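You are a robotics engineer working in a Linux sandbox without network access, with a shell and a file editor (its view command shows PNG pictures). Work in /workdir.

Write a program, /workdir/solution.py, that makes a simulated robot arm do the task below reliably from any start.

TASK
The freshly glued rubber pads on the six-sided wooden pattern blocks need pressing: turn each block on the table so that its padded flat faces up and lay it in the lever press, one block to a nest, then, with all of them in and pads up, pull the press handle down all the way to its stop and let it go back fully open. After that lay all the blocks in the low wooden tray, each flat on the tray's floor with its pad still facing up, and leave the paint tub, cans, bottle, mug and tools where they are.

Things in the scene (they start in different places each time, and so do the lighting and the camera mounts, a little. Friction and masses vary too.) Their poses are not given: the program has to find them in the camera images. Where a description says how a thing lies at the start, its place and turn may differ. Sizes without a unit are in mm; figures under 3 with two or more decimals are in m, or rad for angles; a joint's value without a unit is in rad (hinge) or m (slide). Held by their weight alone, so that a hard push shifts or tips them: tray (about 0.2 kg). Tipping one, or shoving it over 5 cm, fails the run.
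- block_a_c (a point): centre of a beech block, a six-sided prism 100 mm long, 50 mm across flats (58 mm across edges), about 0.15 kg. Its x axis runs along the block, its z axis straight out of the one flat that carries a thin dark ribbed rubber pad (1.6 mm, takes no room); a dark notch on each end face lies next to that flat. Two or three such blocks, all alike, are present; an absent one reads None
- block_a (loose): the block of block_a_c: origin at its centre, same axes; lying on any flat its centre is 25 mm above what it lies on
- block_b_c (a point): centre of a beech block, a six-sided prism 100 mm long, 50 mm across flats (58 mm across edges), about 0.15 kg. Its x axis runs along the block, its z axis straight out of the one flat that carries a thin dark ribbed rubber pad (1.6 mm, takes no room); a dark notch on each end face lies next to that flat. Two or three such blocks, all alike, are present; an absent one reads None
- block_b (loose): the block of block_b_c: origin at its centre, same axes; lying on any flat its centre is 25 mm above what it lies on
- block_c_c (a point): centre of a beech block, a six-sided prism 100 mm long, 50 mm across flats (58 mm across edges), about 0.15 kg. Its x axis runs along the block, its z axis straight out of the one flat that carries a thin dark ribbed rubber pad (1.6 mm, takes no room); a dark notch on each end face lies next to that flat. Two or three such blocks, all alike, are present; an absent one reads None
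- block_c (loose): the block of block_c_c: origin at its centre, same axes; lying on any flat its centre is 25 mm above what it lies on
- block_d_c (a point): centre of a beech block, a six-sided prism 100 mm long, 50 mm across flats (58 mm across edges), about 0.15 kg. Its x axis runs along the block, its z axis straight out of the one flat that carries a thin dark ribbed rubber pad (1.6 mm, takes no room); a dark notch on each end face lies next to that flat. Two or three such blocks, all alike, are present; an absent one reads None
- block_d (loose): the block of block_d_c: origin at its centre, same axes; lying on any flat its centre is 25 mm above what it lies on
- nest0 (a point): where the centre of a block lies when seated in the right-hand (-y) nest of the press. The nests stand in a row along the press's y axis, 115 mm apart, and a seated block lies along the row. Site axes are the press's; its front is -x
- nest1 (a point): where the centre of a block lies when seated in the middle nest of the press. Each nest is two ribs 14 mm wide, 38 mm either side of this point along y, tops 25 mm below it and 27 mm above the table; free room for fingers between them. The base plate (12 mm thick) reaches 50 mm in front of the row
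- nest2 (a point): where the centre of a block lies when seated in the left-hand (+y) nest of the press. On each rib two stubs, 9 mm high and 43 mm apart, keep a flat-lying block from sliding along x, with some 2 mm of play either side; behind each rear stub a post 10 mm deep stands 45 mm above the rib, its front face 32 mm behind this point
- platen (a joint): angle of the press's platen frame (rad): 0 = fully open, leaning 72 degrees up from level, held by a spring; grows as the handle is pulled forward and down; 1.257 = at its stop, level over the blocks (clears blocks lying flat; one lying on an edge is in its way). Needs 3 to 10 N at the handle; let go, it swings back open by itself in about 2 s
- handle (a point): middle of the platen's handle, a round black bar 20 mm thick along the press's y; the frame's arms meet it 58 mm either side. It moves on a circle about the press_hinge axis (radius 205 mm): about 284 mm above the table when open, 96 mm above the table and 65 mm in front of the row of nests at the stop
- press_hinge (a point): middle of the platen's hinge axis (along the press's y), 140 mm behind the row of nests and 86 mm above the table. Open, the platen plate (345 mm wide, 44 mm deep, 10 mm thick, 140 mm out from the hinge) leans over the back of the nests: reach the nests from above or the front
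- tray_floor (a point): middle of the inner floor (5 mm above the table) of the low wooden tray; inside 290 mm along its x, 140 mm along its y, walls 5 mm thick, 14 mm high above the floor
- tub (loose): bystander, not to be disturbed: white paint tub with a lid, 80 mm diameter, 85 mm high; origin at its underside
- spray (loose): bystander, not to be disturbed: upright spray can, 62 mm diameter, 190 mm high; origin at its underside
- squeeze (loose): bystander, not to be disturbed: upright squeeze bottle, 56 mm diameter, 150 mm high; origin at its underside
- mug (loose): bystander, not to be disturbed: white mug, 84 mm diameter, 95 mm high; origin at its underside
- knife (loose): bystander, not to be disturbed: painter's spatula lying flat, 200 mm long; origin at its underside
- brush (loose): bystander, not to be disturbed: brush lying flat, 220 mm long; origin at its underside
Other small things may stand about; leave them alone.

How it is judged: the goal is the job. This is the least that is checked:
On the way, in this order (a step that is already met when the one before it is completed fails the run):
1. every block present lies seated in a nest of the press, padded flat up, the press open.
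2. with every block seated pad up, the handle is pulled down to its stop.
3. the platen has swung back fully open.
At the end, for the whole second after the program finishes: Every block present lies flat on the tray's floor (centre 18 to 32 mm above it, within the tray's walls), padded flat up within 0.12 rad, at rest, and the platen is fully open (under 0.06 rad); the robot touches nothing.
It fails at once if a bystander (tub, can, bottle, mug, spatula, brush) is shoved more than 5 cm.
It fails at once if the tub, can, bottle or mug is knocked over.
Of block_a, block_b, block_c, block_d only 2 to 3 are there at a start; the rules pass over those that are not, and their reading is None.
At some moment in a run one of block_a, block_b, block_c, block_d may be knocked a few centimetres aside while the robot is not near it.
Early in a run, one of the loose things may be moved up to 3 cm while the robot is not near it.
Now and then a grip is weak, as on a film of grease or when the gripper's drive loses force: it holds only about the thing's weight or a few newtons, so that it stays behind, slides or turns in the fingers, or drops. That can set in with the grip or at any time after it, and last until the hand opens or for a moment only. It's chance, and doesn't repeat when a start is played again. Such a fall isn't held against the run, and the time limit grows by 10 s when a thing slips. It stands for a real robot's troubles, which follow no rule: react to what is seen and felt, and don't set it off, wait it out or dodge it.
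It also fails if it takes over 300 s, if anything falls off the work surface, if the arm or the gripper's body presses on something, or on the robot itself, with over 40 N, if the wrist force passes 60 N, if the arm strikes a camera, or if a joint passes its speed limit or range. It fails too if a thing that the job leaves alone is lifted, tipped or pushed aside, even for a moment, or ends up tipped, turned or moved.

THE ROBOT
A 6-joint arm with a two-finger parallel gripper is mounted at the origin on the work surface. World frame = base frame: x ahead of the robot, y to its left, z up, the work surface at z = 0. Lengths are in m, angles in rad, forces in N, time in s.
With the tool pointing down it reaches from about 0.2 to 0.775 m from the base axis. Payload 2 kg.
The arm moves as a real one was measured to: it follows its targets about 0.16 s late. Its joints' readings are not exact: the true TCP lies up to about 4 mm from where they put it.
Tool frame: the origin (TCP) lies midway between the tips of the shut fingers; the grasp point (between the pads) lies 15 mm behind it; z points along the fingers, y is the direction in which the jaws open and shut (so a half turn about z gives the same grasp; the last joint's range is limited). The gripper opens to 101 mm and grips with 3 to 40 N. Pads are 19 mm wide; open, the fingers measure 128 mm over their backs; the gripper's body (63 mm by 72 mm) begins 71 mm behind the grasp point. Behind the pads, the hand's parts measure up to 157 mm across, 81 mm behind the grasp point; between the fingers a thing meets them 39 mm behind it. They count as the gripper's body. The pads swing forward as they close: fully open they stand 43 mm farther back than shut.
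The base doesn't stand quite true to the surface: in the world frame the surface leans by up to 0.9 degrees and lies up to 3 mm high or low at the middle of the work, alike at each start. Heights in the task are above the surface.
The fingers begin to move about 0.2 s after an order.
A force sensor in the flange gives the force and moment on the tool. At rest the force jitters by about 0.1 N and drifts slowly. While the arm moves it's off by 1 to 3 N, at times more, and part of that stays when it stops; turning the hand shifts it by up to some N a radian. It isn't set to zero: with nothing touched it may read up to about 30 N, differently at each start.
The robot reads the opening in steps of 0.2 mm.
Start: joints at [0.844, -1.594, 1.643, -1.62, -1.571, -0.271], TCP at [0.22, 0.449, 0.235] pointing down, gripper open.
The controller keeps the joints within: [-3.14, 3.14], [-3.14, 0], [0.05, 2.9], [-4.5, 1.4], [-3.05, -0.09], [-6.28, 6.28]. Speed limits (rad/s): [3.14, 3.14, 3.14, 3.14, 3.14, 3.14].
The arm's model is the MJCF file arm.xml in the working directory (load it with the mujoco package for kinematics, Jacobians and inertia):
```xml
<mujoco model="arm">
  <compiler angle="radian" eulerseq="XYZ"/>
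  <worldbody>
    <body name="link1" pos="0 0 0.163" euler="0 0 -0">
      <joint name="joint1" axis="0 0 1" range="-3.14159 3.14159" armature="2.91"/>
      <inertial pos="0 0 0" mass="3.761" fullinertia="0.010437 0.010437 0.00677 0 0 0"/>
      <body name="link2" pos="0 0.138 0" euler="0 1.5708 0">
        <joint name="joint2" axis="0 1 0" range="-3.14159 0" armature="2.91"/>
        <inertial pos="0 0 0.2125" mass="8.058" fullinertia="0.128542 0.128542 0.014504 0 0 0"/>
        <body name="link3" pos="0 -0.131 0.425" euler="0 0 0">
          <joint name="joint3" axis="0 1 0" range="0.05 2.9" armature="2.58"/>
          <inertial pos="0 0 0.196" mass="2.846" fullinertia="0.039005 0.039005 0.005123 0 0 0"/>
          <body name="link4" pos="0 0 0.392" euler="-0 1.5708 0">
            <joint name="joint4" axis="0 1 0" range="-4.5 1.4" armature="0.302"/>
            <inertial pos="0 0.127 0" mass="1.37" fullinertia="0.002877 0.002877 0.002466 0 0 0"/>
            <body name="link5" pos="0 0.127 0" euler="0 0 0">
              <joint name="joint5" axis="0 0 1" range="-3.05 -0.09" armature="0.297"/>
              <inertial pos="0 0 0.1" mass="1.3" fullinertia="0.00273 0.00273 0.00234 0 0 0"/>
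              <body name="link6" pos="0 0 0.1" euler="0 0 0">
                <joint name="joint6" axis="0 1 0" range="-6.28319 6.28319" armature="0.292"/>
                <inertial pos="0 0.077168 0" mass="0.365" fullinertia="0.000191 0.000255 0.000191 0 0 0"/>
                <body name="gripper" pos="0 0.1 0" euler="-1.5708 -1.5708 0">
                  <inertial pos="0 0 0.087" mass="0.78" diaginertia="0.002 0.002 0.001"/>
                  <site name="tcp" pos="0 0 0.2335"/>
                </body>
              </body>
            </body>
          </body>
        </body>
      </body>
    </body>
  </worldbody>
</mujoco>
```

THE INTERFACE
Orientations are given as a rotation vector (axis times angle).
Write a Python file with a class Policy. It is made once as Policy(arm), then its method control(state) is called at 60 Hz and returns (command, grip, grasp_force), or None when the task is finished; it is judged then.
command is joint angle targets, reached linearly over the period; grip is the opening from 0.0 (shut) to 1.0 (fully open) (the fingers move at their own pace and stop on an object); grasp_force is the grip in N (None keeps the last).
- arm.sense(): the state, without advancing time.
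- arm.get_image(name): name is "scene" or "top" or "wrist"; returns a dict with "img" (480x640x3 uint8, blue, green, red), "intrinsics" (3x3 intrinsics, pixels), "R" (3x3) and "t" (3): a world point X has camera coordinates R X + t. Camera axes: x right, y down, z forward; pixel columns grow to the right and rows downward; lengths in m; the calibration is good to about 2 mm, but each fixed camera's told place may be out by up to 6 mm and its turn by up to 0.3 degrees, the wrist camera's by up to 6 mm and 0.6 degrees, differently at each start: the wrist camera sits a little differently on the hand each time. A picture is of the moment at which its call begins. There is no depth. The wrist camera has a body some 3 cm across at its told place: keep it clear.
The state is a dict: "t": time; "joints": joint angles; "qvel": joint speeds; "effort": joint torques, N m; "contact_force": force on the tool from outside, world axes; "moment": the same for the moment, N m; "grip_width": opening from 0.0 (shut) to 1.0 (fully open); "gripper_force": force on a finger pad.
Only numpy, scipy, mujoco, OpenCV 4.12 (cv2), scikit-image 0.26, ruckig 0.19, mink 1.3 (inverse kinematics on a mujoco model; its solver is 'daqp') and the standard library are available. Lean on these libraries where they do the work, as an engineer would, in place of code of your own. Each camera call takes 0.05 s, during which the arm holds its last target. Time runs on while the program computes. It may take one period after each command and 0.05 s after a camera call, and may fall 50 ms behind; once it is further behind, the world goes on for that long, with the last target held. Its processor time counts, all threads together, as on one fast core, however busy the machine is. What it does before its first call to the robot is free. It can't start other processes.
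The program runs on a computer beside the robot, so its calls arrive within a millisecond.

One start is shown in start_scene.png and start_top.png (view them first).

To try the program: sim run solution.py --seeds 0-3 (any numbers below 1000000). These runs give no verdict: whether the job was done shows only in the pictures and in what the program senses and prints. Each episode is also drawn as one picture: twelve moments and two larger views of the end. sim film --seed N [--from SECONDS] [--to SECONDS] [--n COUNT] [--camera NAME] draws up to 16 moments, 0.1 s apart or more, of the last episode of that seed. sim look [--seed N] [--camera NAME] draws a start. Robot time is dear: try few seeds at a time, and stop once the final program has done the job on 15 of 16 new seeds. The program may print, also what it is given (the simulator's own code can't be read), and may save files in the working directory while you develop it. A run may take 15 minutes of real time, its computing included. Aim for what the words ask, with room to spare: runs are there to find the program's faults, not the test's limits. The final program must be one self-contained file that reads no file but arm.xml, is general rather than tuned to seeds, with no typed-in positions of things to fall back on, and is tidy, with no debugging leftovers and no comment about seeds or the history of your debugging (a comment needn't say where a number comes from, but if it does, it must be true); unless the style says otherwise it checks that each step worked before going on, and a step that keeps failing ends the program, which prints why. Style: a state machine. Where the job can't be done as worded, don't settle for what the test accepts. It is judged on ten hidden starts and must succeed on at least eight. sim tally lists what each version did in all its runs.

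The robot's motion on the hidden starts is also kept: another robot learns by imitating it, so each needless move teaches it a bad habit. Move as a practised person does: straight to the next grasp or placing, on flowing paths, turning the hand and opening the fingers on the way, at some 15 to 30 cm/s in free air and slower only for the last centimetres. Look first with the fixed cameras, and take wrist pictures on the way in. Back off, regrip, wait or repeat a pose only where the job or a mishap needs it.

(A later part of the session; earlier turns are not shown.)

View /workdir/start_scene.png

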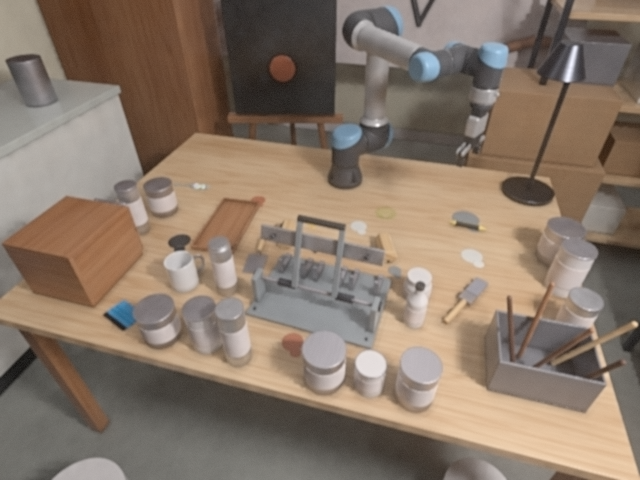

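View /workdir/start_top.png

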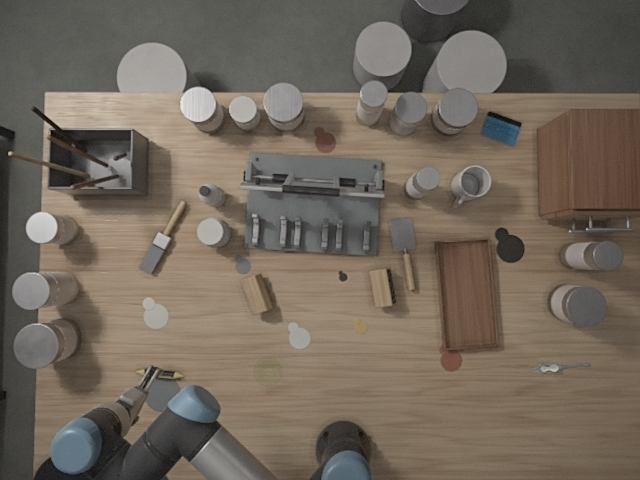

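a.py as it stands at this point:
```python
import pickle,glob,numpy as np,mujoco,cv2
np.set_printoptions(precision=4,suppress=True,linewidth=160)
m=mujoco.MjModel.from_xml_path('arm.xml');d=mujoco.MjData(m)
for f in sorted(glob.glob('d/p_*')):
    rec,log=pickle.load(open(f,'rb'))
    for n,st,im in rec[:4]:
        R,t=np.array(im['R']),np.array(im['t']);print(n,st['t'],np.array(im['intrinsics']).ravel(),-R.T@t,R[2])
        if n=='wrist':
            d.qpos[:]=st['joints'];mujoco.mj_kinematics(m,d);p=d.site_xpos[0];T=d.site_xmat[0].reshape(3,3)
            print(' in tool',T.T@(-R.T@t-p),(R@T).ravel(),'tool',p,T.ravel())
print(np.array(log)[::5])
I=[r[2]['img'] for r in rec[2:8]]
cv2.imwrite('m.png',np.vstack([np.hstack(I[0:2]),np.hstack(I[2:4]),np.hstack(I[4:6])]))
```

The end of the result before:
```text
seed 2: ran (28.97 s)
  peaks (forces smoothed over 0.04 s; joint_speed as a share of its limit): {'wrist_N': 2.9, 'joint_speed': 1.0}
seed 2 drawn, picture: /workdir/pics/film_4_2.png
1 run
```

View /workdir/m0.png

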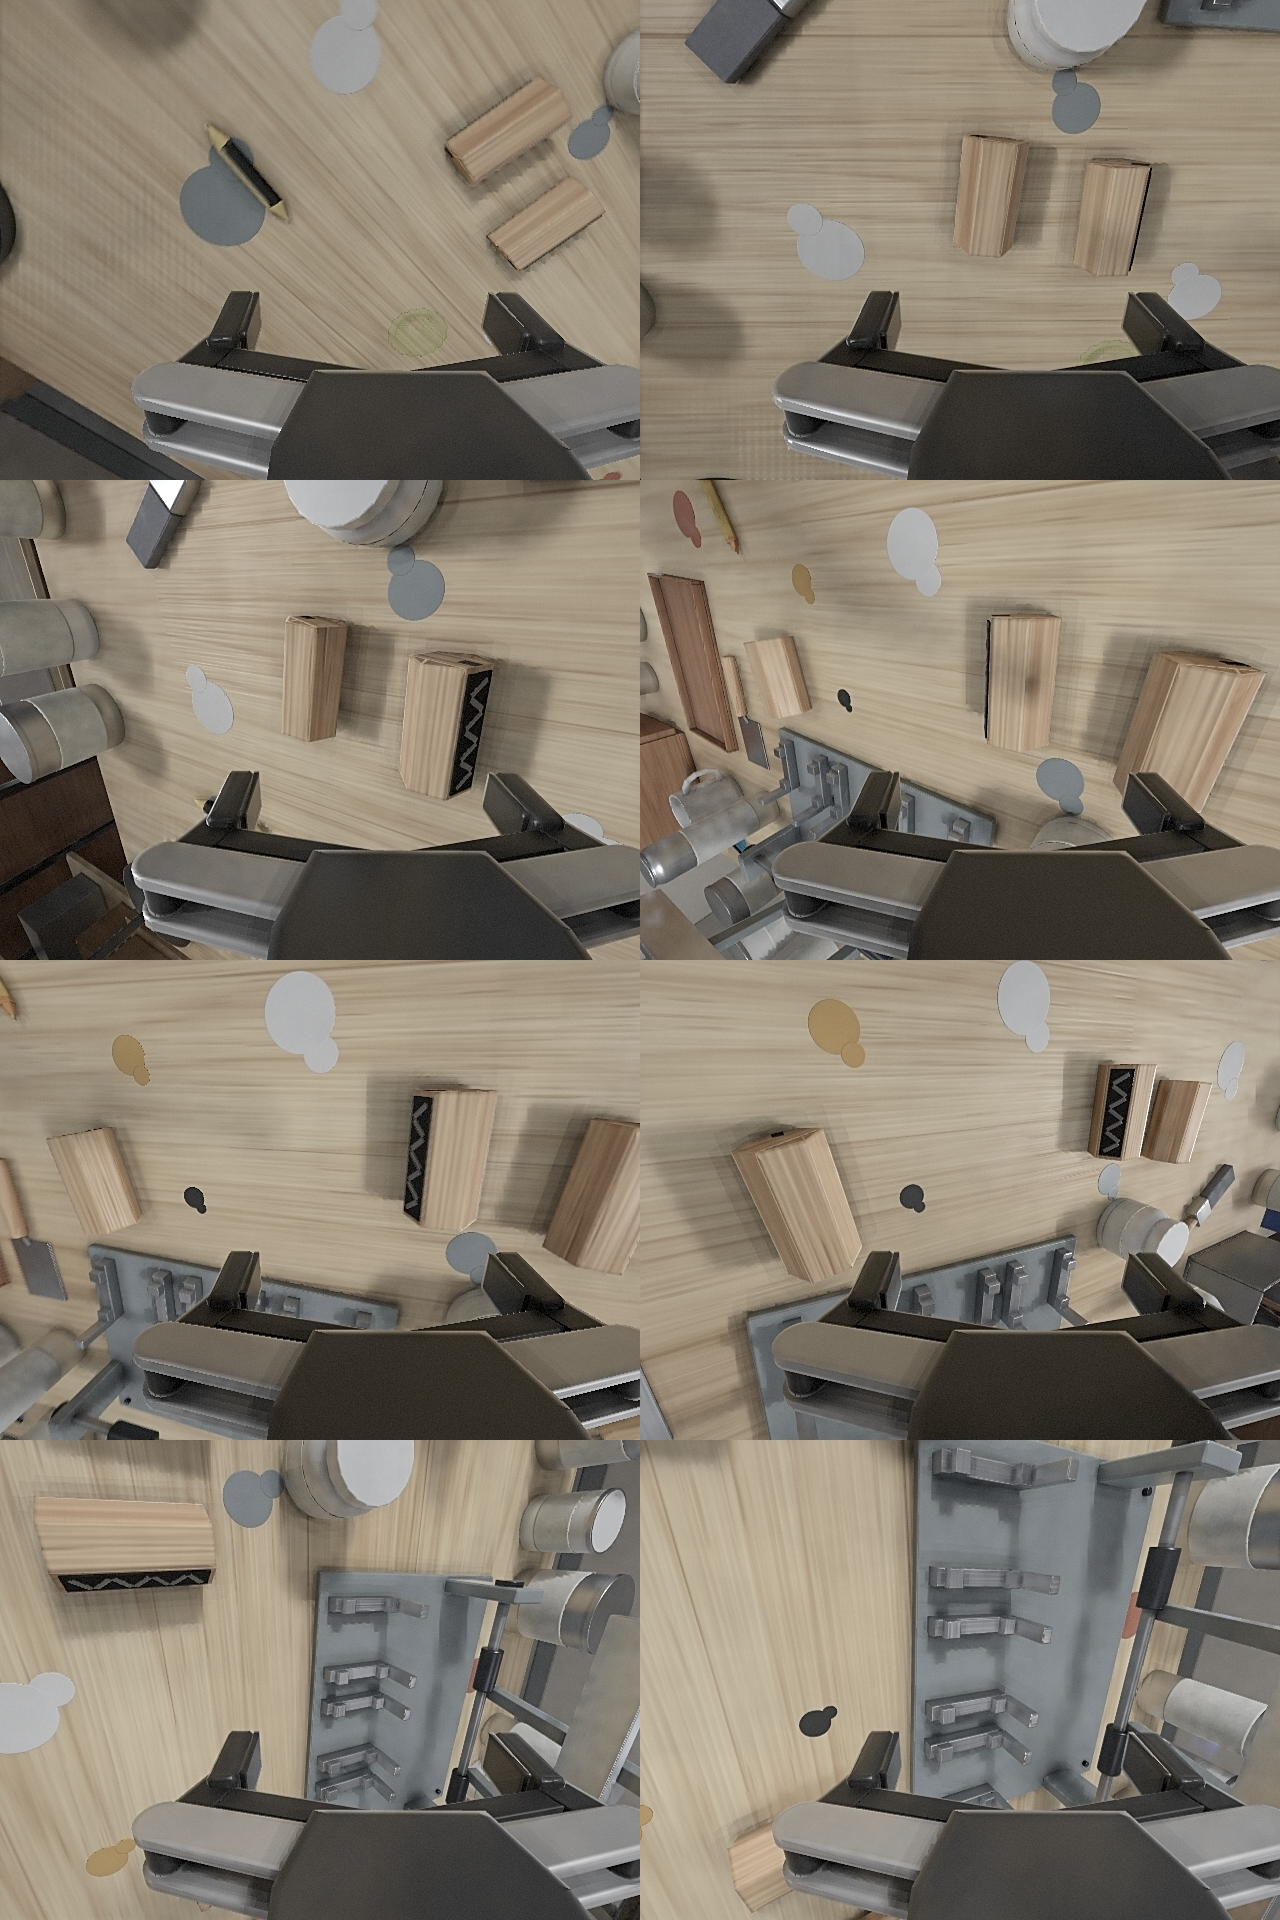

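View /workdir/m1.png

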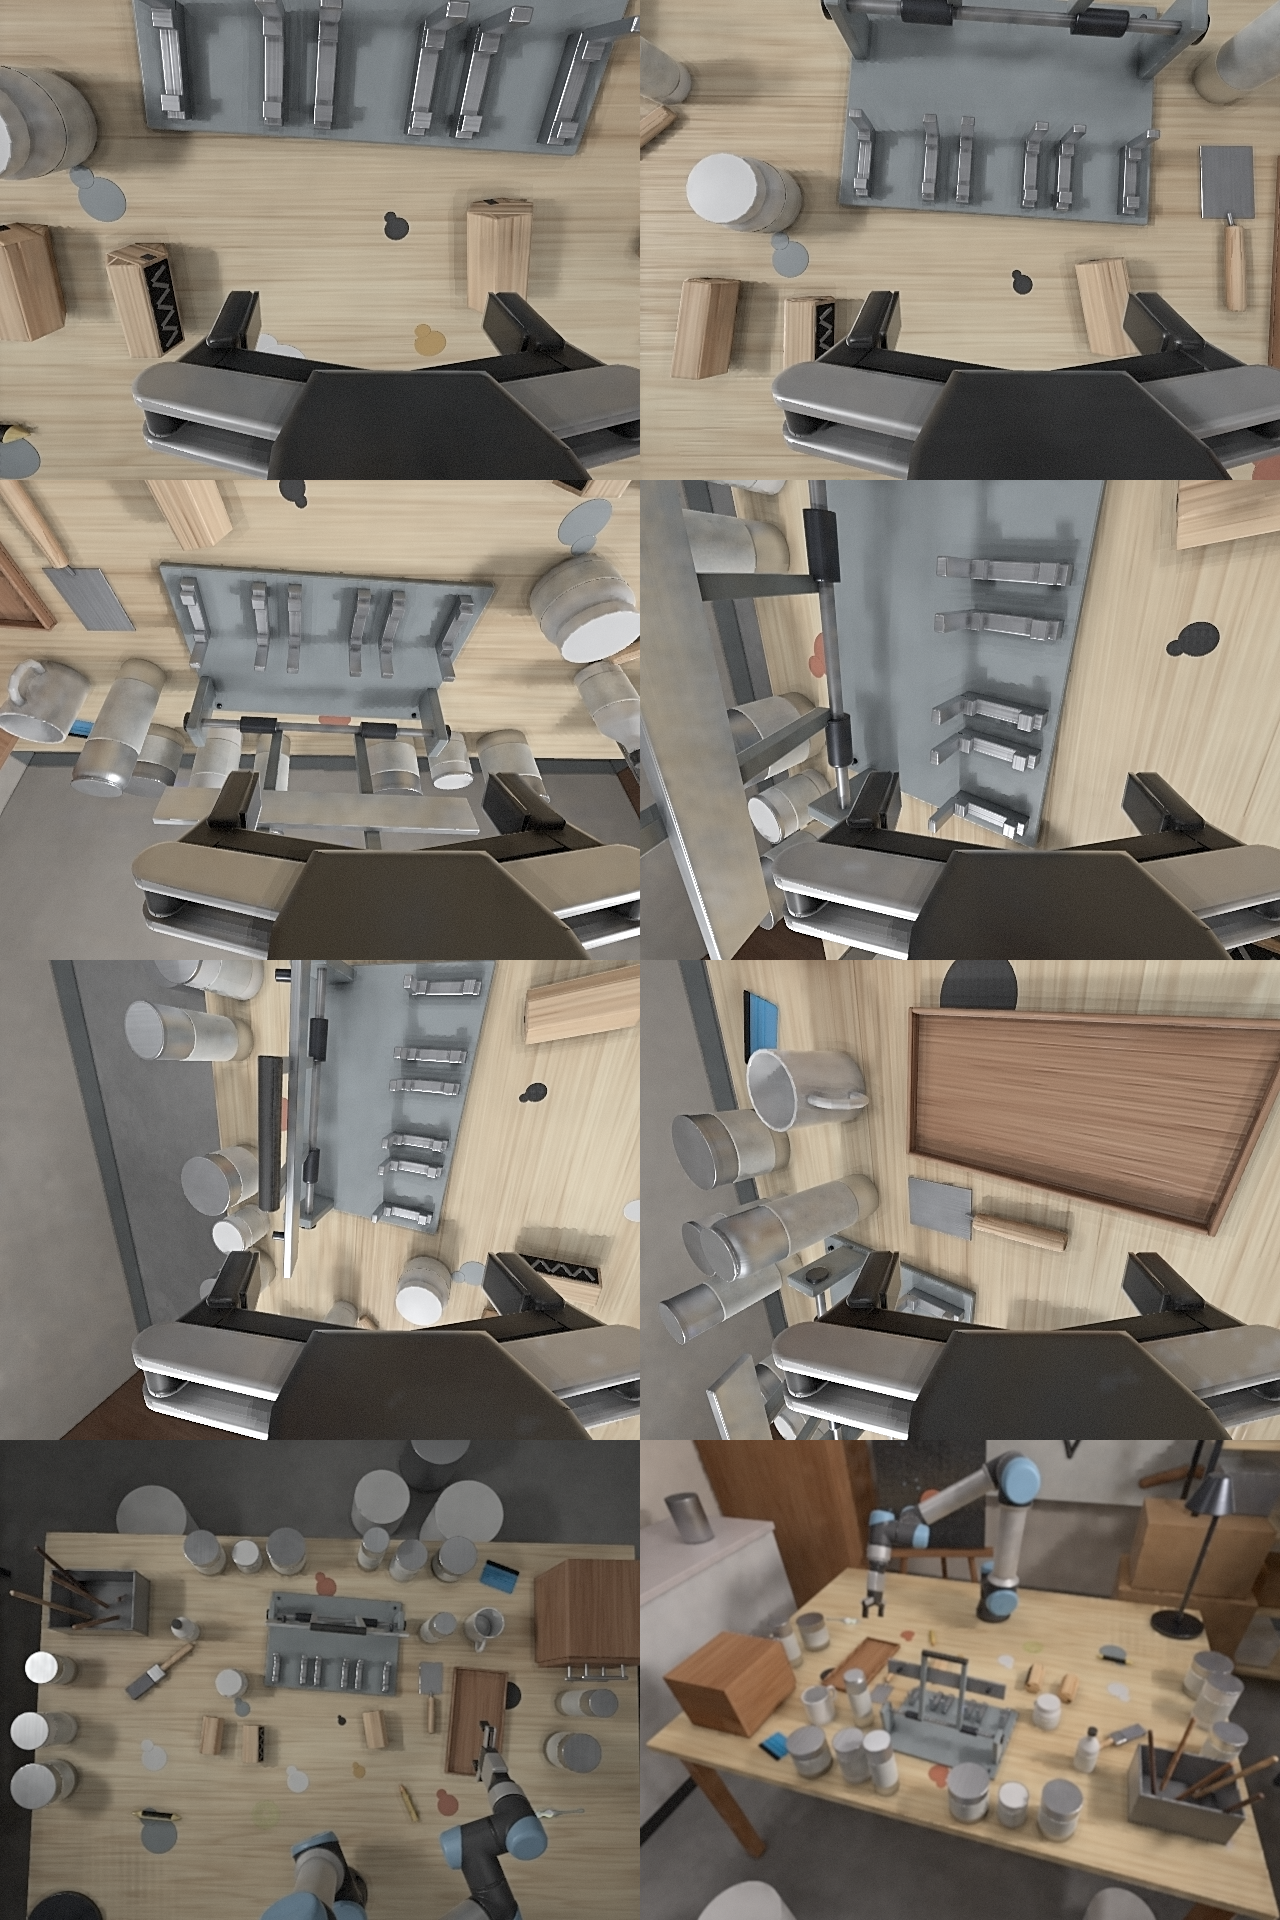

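```bash
cd /workdir; cat > a.py <<'E'
import pickle,numpy as np,cv2
np.set_printoptions(precision=3,suppress=True,linewidth=160)
rec,log=pickle.load(open('d/views.pkl','rb'))
t=np.array([l[0]['t'] for l in log]);q=np.array([l[0]['joints'] for l in log]);c=np.array([l[1] for l in log]);v=np.array([l[0]['qvel'] for l in log]);F=np.array([l[0]['contact_force'] for l in log])
i,j=np.unravel_index(abs(v).argmax(),v.shape);print(t[i],j,q[i],abs(v).max(0),abs(np.diff(c,axis=0)).max(0)*60)
for r in rec[2:-2]:print(round(r[1]['t'],2),r[1]['joints'],r[1]['contact_force'])
k=np.searchsorted(t,rec[7][1]['t'])
for i in range(k-3,k+22):print(round(t[i],3),((c[i]-c[i-1])*60)[[0,4]],v[i][[0,4]],(c[i]-q[i])[[0,4]],F[i])
k=np.searchsorted(t,rec[8][1]['t'])
for i in range(k-40,k,3):print(round(t[i],3),(c[i]-q[i])*1000,F[i])
a=cv2.resize(rec[4][2]['img'][270:480,180:620],None,fx=3,fy=3,interpolation=cv2.INTER_CUBIC)
b=cv2.resize(rec[5][2]['img'][120:330,180:620],None,fx=3,fy=3,interpolation=cv2.INTER_CUBIC)
e=cv2.resize(rec[0][2]['img'][140:360,110:550],None,fx=3,fy=3,interpolation=cv2.INTER_CUBIC)
cv2.imwrite('m.png',np.vstack([a,b,e]))
E
python3 a.py; python3 -c "import matplotlib; print('mpl')"
```

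View /workdir/m.png

```text
9.3833 5 [-0.418 -1.915  2.269 -2.179 -1.131 -2.614] [1.737 0.912 1.101 1.649 1.2   3.143] [2.012 0.973 1.126 1.774 1.454 3.508]
0.1 [ 0.844 -1.594  1.643 -1.62  -1.571 -0.271] [-0.114 -1.842 -7.439]
0.72 [ 0.731 -1.576  1.676 -1.672 -1.571 -0.084] [-0.911 -1.925 -6.375]
1.77 [ 0.464 -1.44   1.674 -1.805 -1.571  0.464] [-2.526 -2.761 -7.146]
3.23 [-0.074 -1.666  2.123 -1.985 -1.049 -0.085] [-2.134 -3.355 -8.321]
6.55 [ 0.582 -1.27   1.608 -1.601 -2.002 -2.492] [-1.398  1.169 -8.5  ]
7.27 [ 0.27  -1.539  1.875 -1.838 -1.769 -2.863] [-1.948  1.427 -5.966]
8.42 [-0.651 -1.605  1.932 -1.561 -1.162 -3.863] [-2.147  0.66  -6.31 ]
10.3 [ 0.077 -1.812  2.223 -2.505 -1.609 -1.505] [-0.578 -1.41  -6.603]
11.77 [-0.218 -1.667  2.252 -2.669 -1.462 -1.761] [-0.962 -0.726 -6.226]
13.65 [-0.17  -1.549  1.845 -1.867 -1.571 -0.17 ] [-1.921 -2.979 -7.06 ]
15.12 [-0.24  -1.899  2.116 -2.213 -1.47  -0.218] [-2.75  -2.828 -7.506]
18.43 [-0.282 -2.02   2.221 -2.364 -1.41  -3.375] [-2.196  1.275 -7.002]
23.18 [-0.218 -1.667  2.252 -2.669 -1.462  1.381] [-4.229 -0.912 -7.767]
24.8 [-0.195 -1.713  1.619 -1.906 -1.489  1.394] [-4.131 -0.921 -8.184]
27.52 [-1.175 -1.659  2.106 -2.236 -1.091  0.45 ] [-4.193 -0.775 -8.305]
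7.217 [-1.908  1.417] [-1.309  0.983] [-0.257  0.191] [-1.592  2.962 -7.771]
7.233 [-1.947  1.437] [-1.377  1.036] [-0.267  0.199] [-2.205  2.269 -6.923]
7.25 [-1.977  1.45 ] [-1.445  1.084] [-0.276  0.205] [-2.513  2.021 -6.988]
7.267 [-1.998  1.454] [-1.511  1.133] [-0.285  0.211] [-1.948  1.427 -5.966]
7.333 [-2.01  1.45] [-1.475  1.063] [-0.213  0.157] [-1.917 -1.836 -7.765]
7.35 [-2.012  1.438] [-1.322  0.954] [-0.224  0.164] [-2.42  -2.462 -7.047]
7.367 [-2.004  1.417] [-1.238  0.917] [-0.236  0.173] [-2.494  0.259 -6.942]
7.383 [-1.987  1.388] [-1.241  0.928] [-0.248  0.18 ] [-2.418  1.511 -7.263]
7.4 [-1.959  1.352] [-1.29   0.968] [-0.26   0.187] [-2.628  2.422 -7.129]
7.417 [-1.922  1.309] [-1.364  1.017] [-0.27   0.192] [-1.879  2.179 -7.336]
7.433 [-1.877  1.261] [-1.441  1.066] [-0.277  0.196] [-2.288  2.077 -6.363]
7.45 [-1.824  1.207] [-1.52   1.112] [-0.283  0.198] [-2.036  2.263 -7.006]
7.467 [-1.764  1.15 ] [-1.587  1.147] [-0.287  0.198] [-1.734  2.314 -6.71 ]
7.483 [-1.698  1.089] [-1.645  1.171] [-0.288  0.197] [-1.796  2.036 -6.983]
7.5 [-1.627  1.027] [-1.689  1.188] [-0.287  0.195] [-1.432  1.954 -6.924]
7.517 [-1.552  0.963] [-1.717  1.194] [-0.285  0.191] [-0.968  2.047 -7.109]
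7.533 [-1.475  0.9  ] [-1.734  1.194] [-0.281  0.186] [-1.447  1.068 -6.303]
7.55 [-1.396  0.837] [-1.737  1.179] [-0.275  0.18 ] [-1.417  1.131 -6.112]
7.567 [-1.315  0.775] [-1.73  1.16] [-0.268  0.173] [-1.545  1.235 -5.956]
7.583 [-1.234  0.715] [-1.708  1.135] [-0.26   0.166] [-1.142  0.414 -5.558]
7.6 [-1.153  0.657] [-1.68  1.1 ] [-0.251  0.159] [-1.454  0.286 -5.752]
7.617 [-1.073  0.601] [-1.641  1.063] [-0.241  0.151] [-1.577 -0.381 -5.679]
7.633 [-0.995  0.548] [-1.598  1.02 ] [-0.231  0.142] [-1.533  0.047 -6.829]
7.65 [-0.918  0.497] [-1.545  0.976] [-0.22   0.134] [-2.011 -0.534 -6.441]
7.667 [-0.843  0.45 ] [-1.49   0.929] [-0.209  0.125] [-1.193  0.318 -6.216]
7.75 [-150.742   50.358  -39.17   108.886   85.625 -180.624] [-2.015 -0.492 -7.552]
7.8 [-117.504   47.466  -36.869   92.349   64.871 -144.599] [-2.473 -0.769 -5.978]
7.85 [ -87.099   40.132  -31.246   73.115   47.073 -109.747] [-2.886 -1.527 -6.772]
7.9 [-60.516  30.382 -23.795  53.398  32.331 -77.871] [-3.218 -1.54  -6.627]
7.95 [-38.66   20.367 -16.087  35.448  20.667 -50.788] [-2.589 -0.94  -6.323]
8.0 [-22.602  12.125  -9.732  21.422  12.298 -30.422] [-1.691 -0.653 -6.068]
8.05 [-12.486   6.701  -5.544  12.29    7.006 -17.366] [-1.854  0.11  -6.102]
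8.1 [-6.678  3.593 -3.06   6.866  3.898 -9.674] [-1.736 -0.059 -5.44 ]
8.15 [-3.522  1.937 -1.668  3.77   2.122 -5.318] [-1.657  0.301 -6.079]
8.2 [-1.842  0.989 -0.9    2.066  1.162 -2.906] [-1.849  0.563 -5.96 ]
8.25 [-0.954  0.509 -0.468  1.106  0.622 -1.574] [-2.3    0.705 -6.173]
8.3 [-0.51   0.257 -0.264  0.602  0.346 -0.842] [-2.163  0.831 -6.049]
8.35 [-0.258  0.137 -0.144  0.338  0.178 -0.458] [-1.954  0.722 -5.963]
8.4 [-0.138  0.065 -0.084  0.23   0.094 -0.242] [-1.988  0.713 -6.319]
Traceback (most recent call last):
  File "<string>", line 1, in <module>
    import matplotlib; print('mpl')
    ^^^^^^^^^^^^^^^^^
ModuleNotFoundError: No module named 'matplotlib'
```

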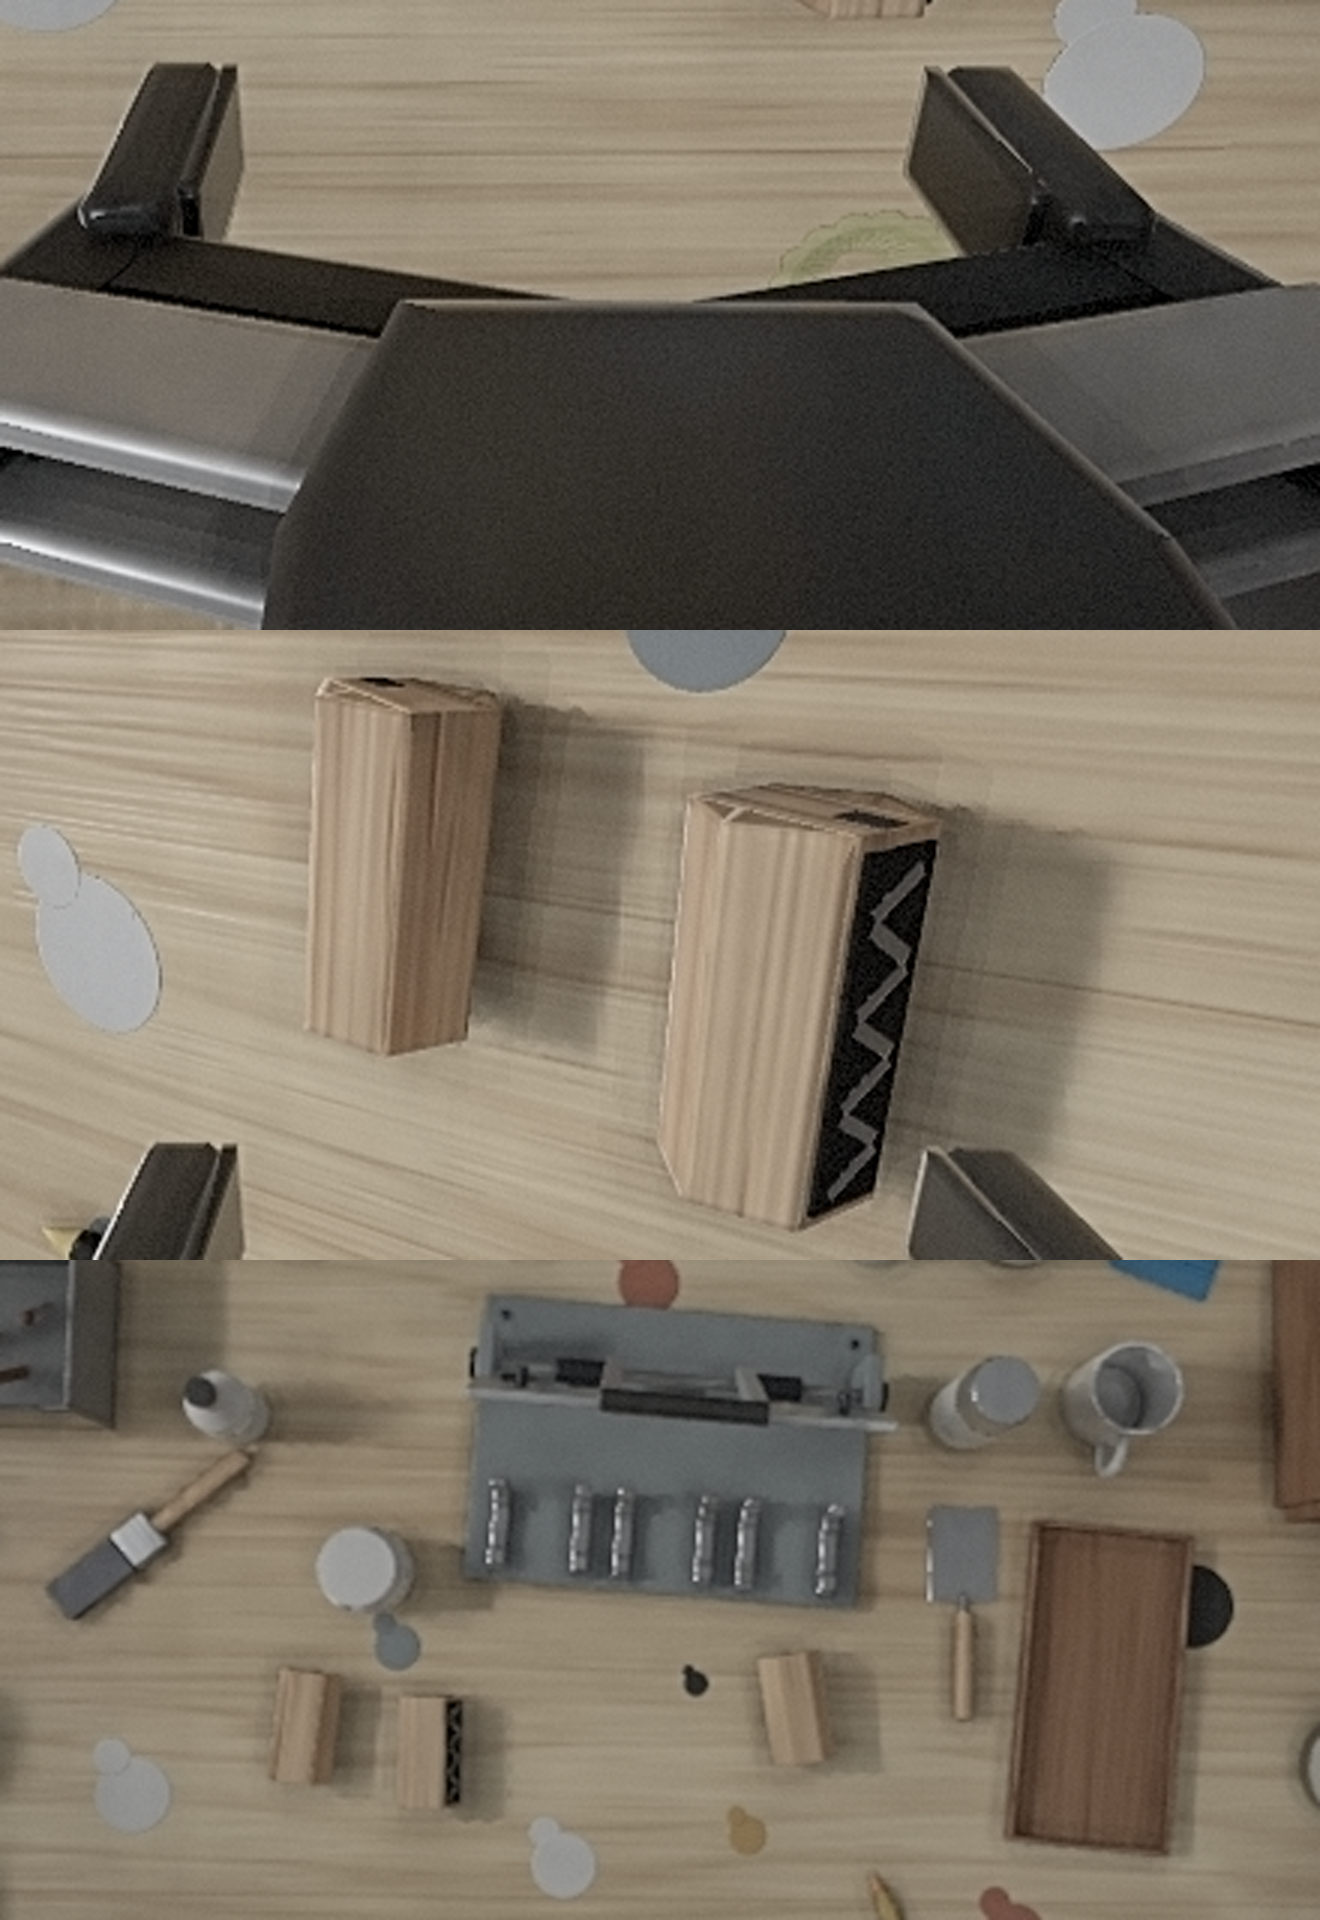

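```bash
cd /workdir; cat > probe3.py <<'E'
import pickle, time
class Policy:
    def __init__(s,arm): s.arm=arm
    def control(s,st):
        f=f'd/s_{time.time():.3f}.pkl'
        pickle.dump([(n,s.arm.sense(),s.arm.get_image(n)) for n in('top','scene','wrist')],open(f,'wb')); print(f)
E
sim run probe3.py --seeds 0-19 > o.txt; python3 - <<'E'
import re,os,pickle,cv2,numpy as np
for s,f in re.findall(r'seed (\d+): ran.*?(d/s_[\d.]+pkl)',open('o.txt').read(),re.S): os.rename(f,f'd/start{s}.pkl')
O=[];H=[]
for s in range(20):
    r=pickle.load(open(f'd/start{s}.pkl','rb'));I=r[0][2]['img'][140:410,100:560];O.append(I)
    L=np.log(cv2.GaussianBlur(I.astype('f4'),(0,0),.8)+4);h=(L[...,2]-L[...,1])-.5*(L[...,1]-L[...,0]);h-=np.median(h)
    H.append(np.clip(h*1200+70,0,255).astype('u1'))
for n,X in(('m0',O),('m1',H)):cv2.imwrite(n+'.png',np.vstack([np.hstack(X[i:i+4]) for i in range(0,20,4)]))
E
tail -3 o.txt
```

View /workdir/m0.png

View /workdir/m1.png

```text
  printed:
    d/s_1799218805.206.pkl
20 run
```

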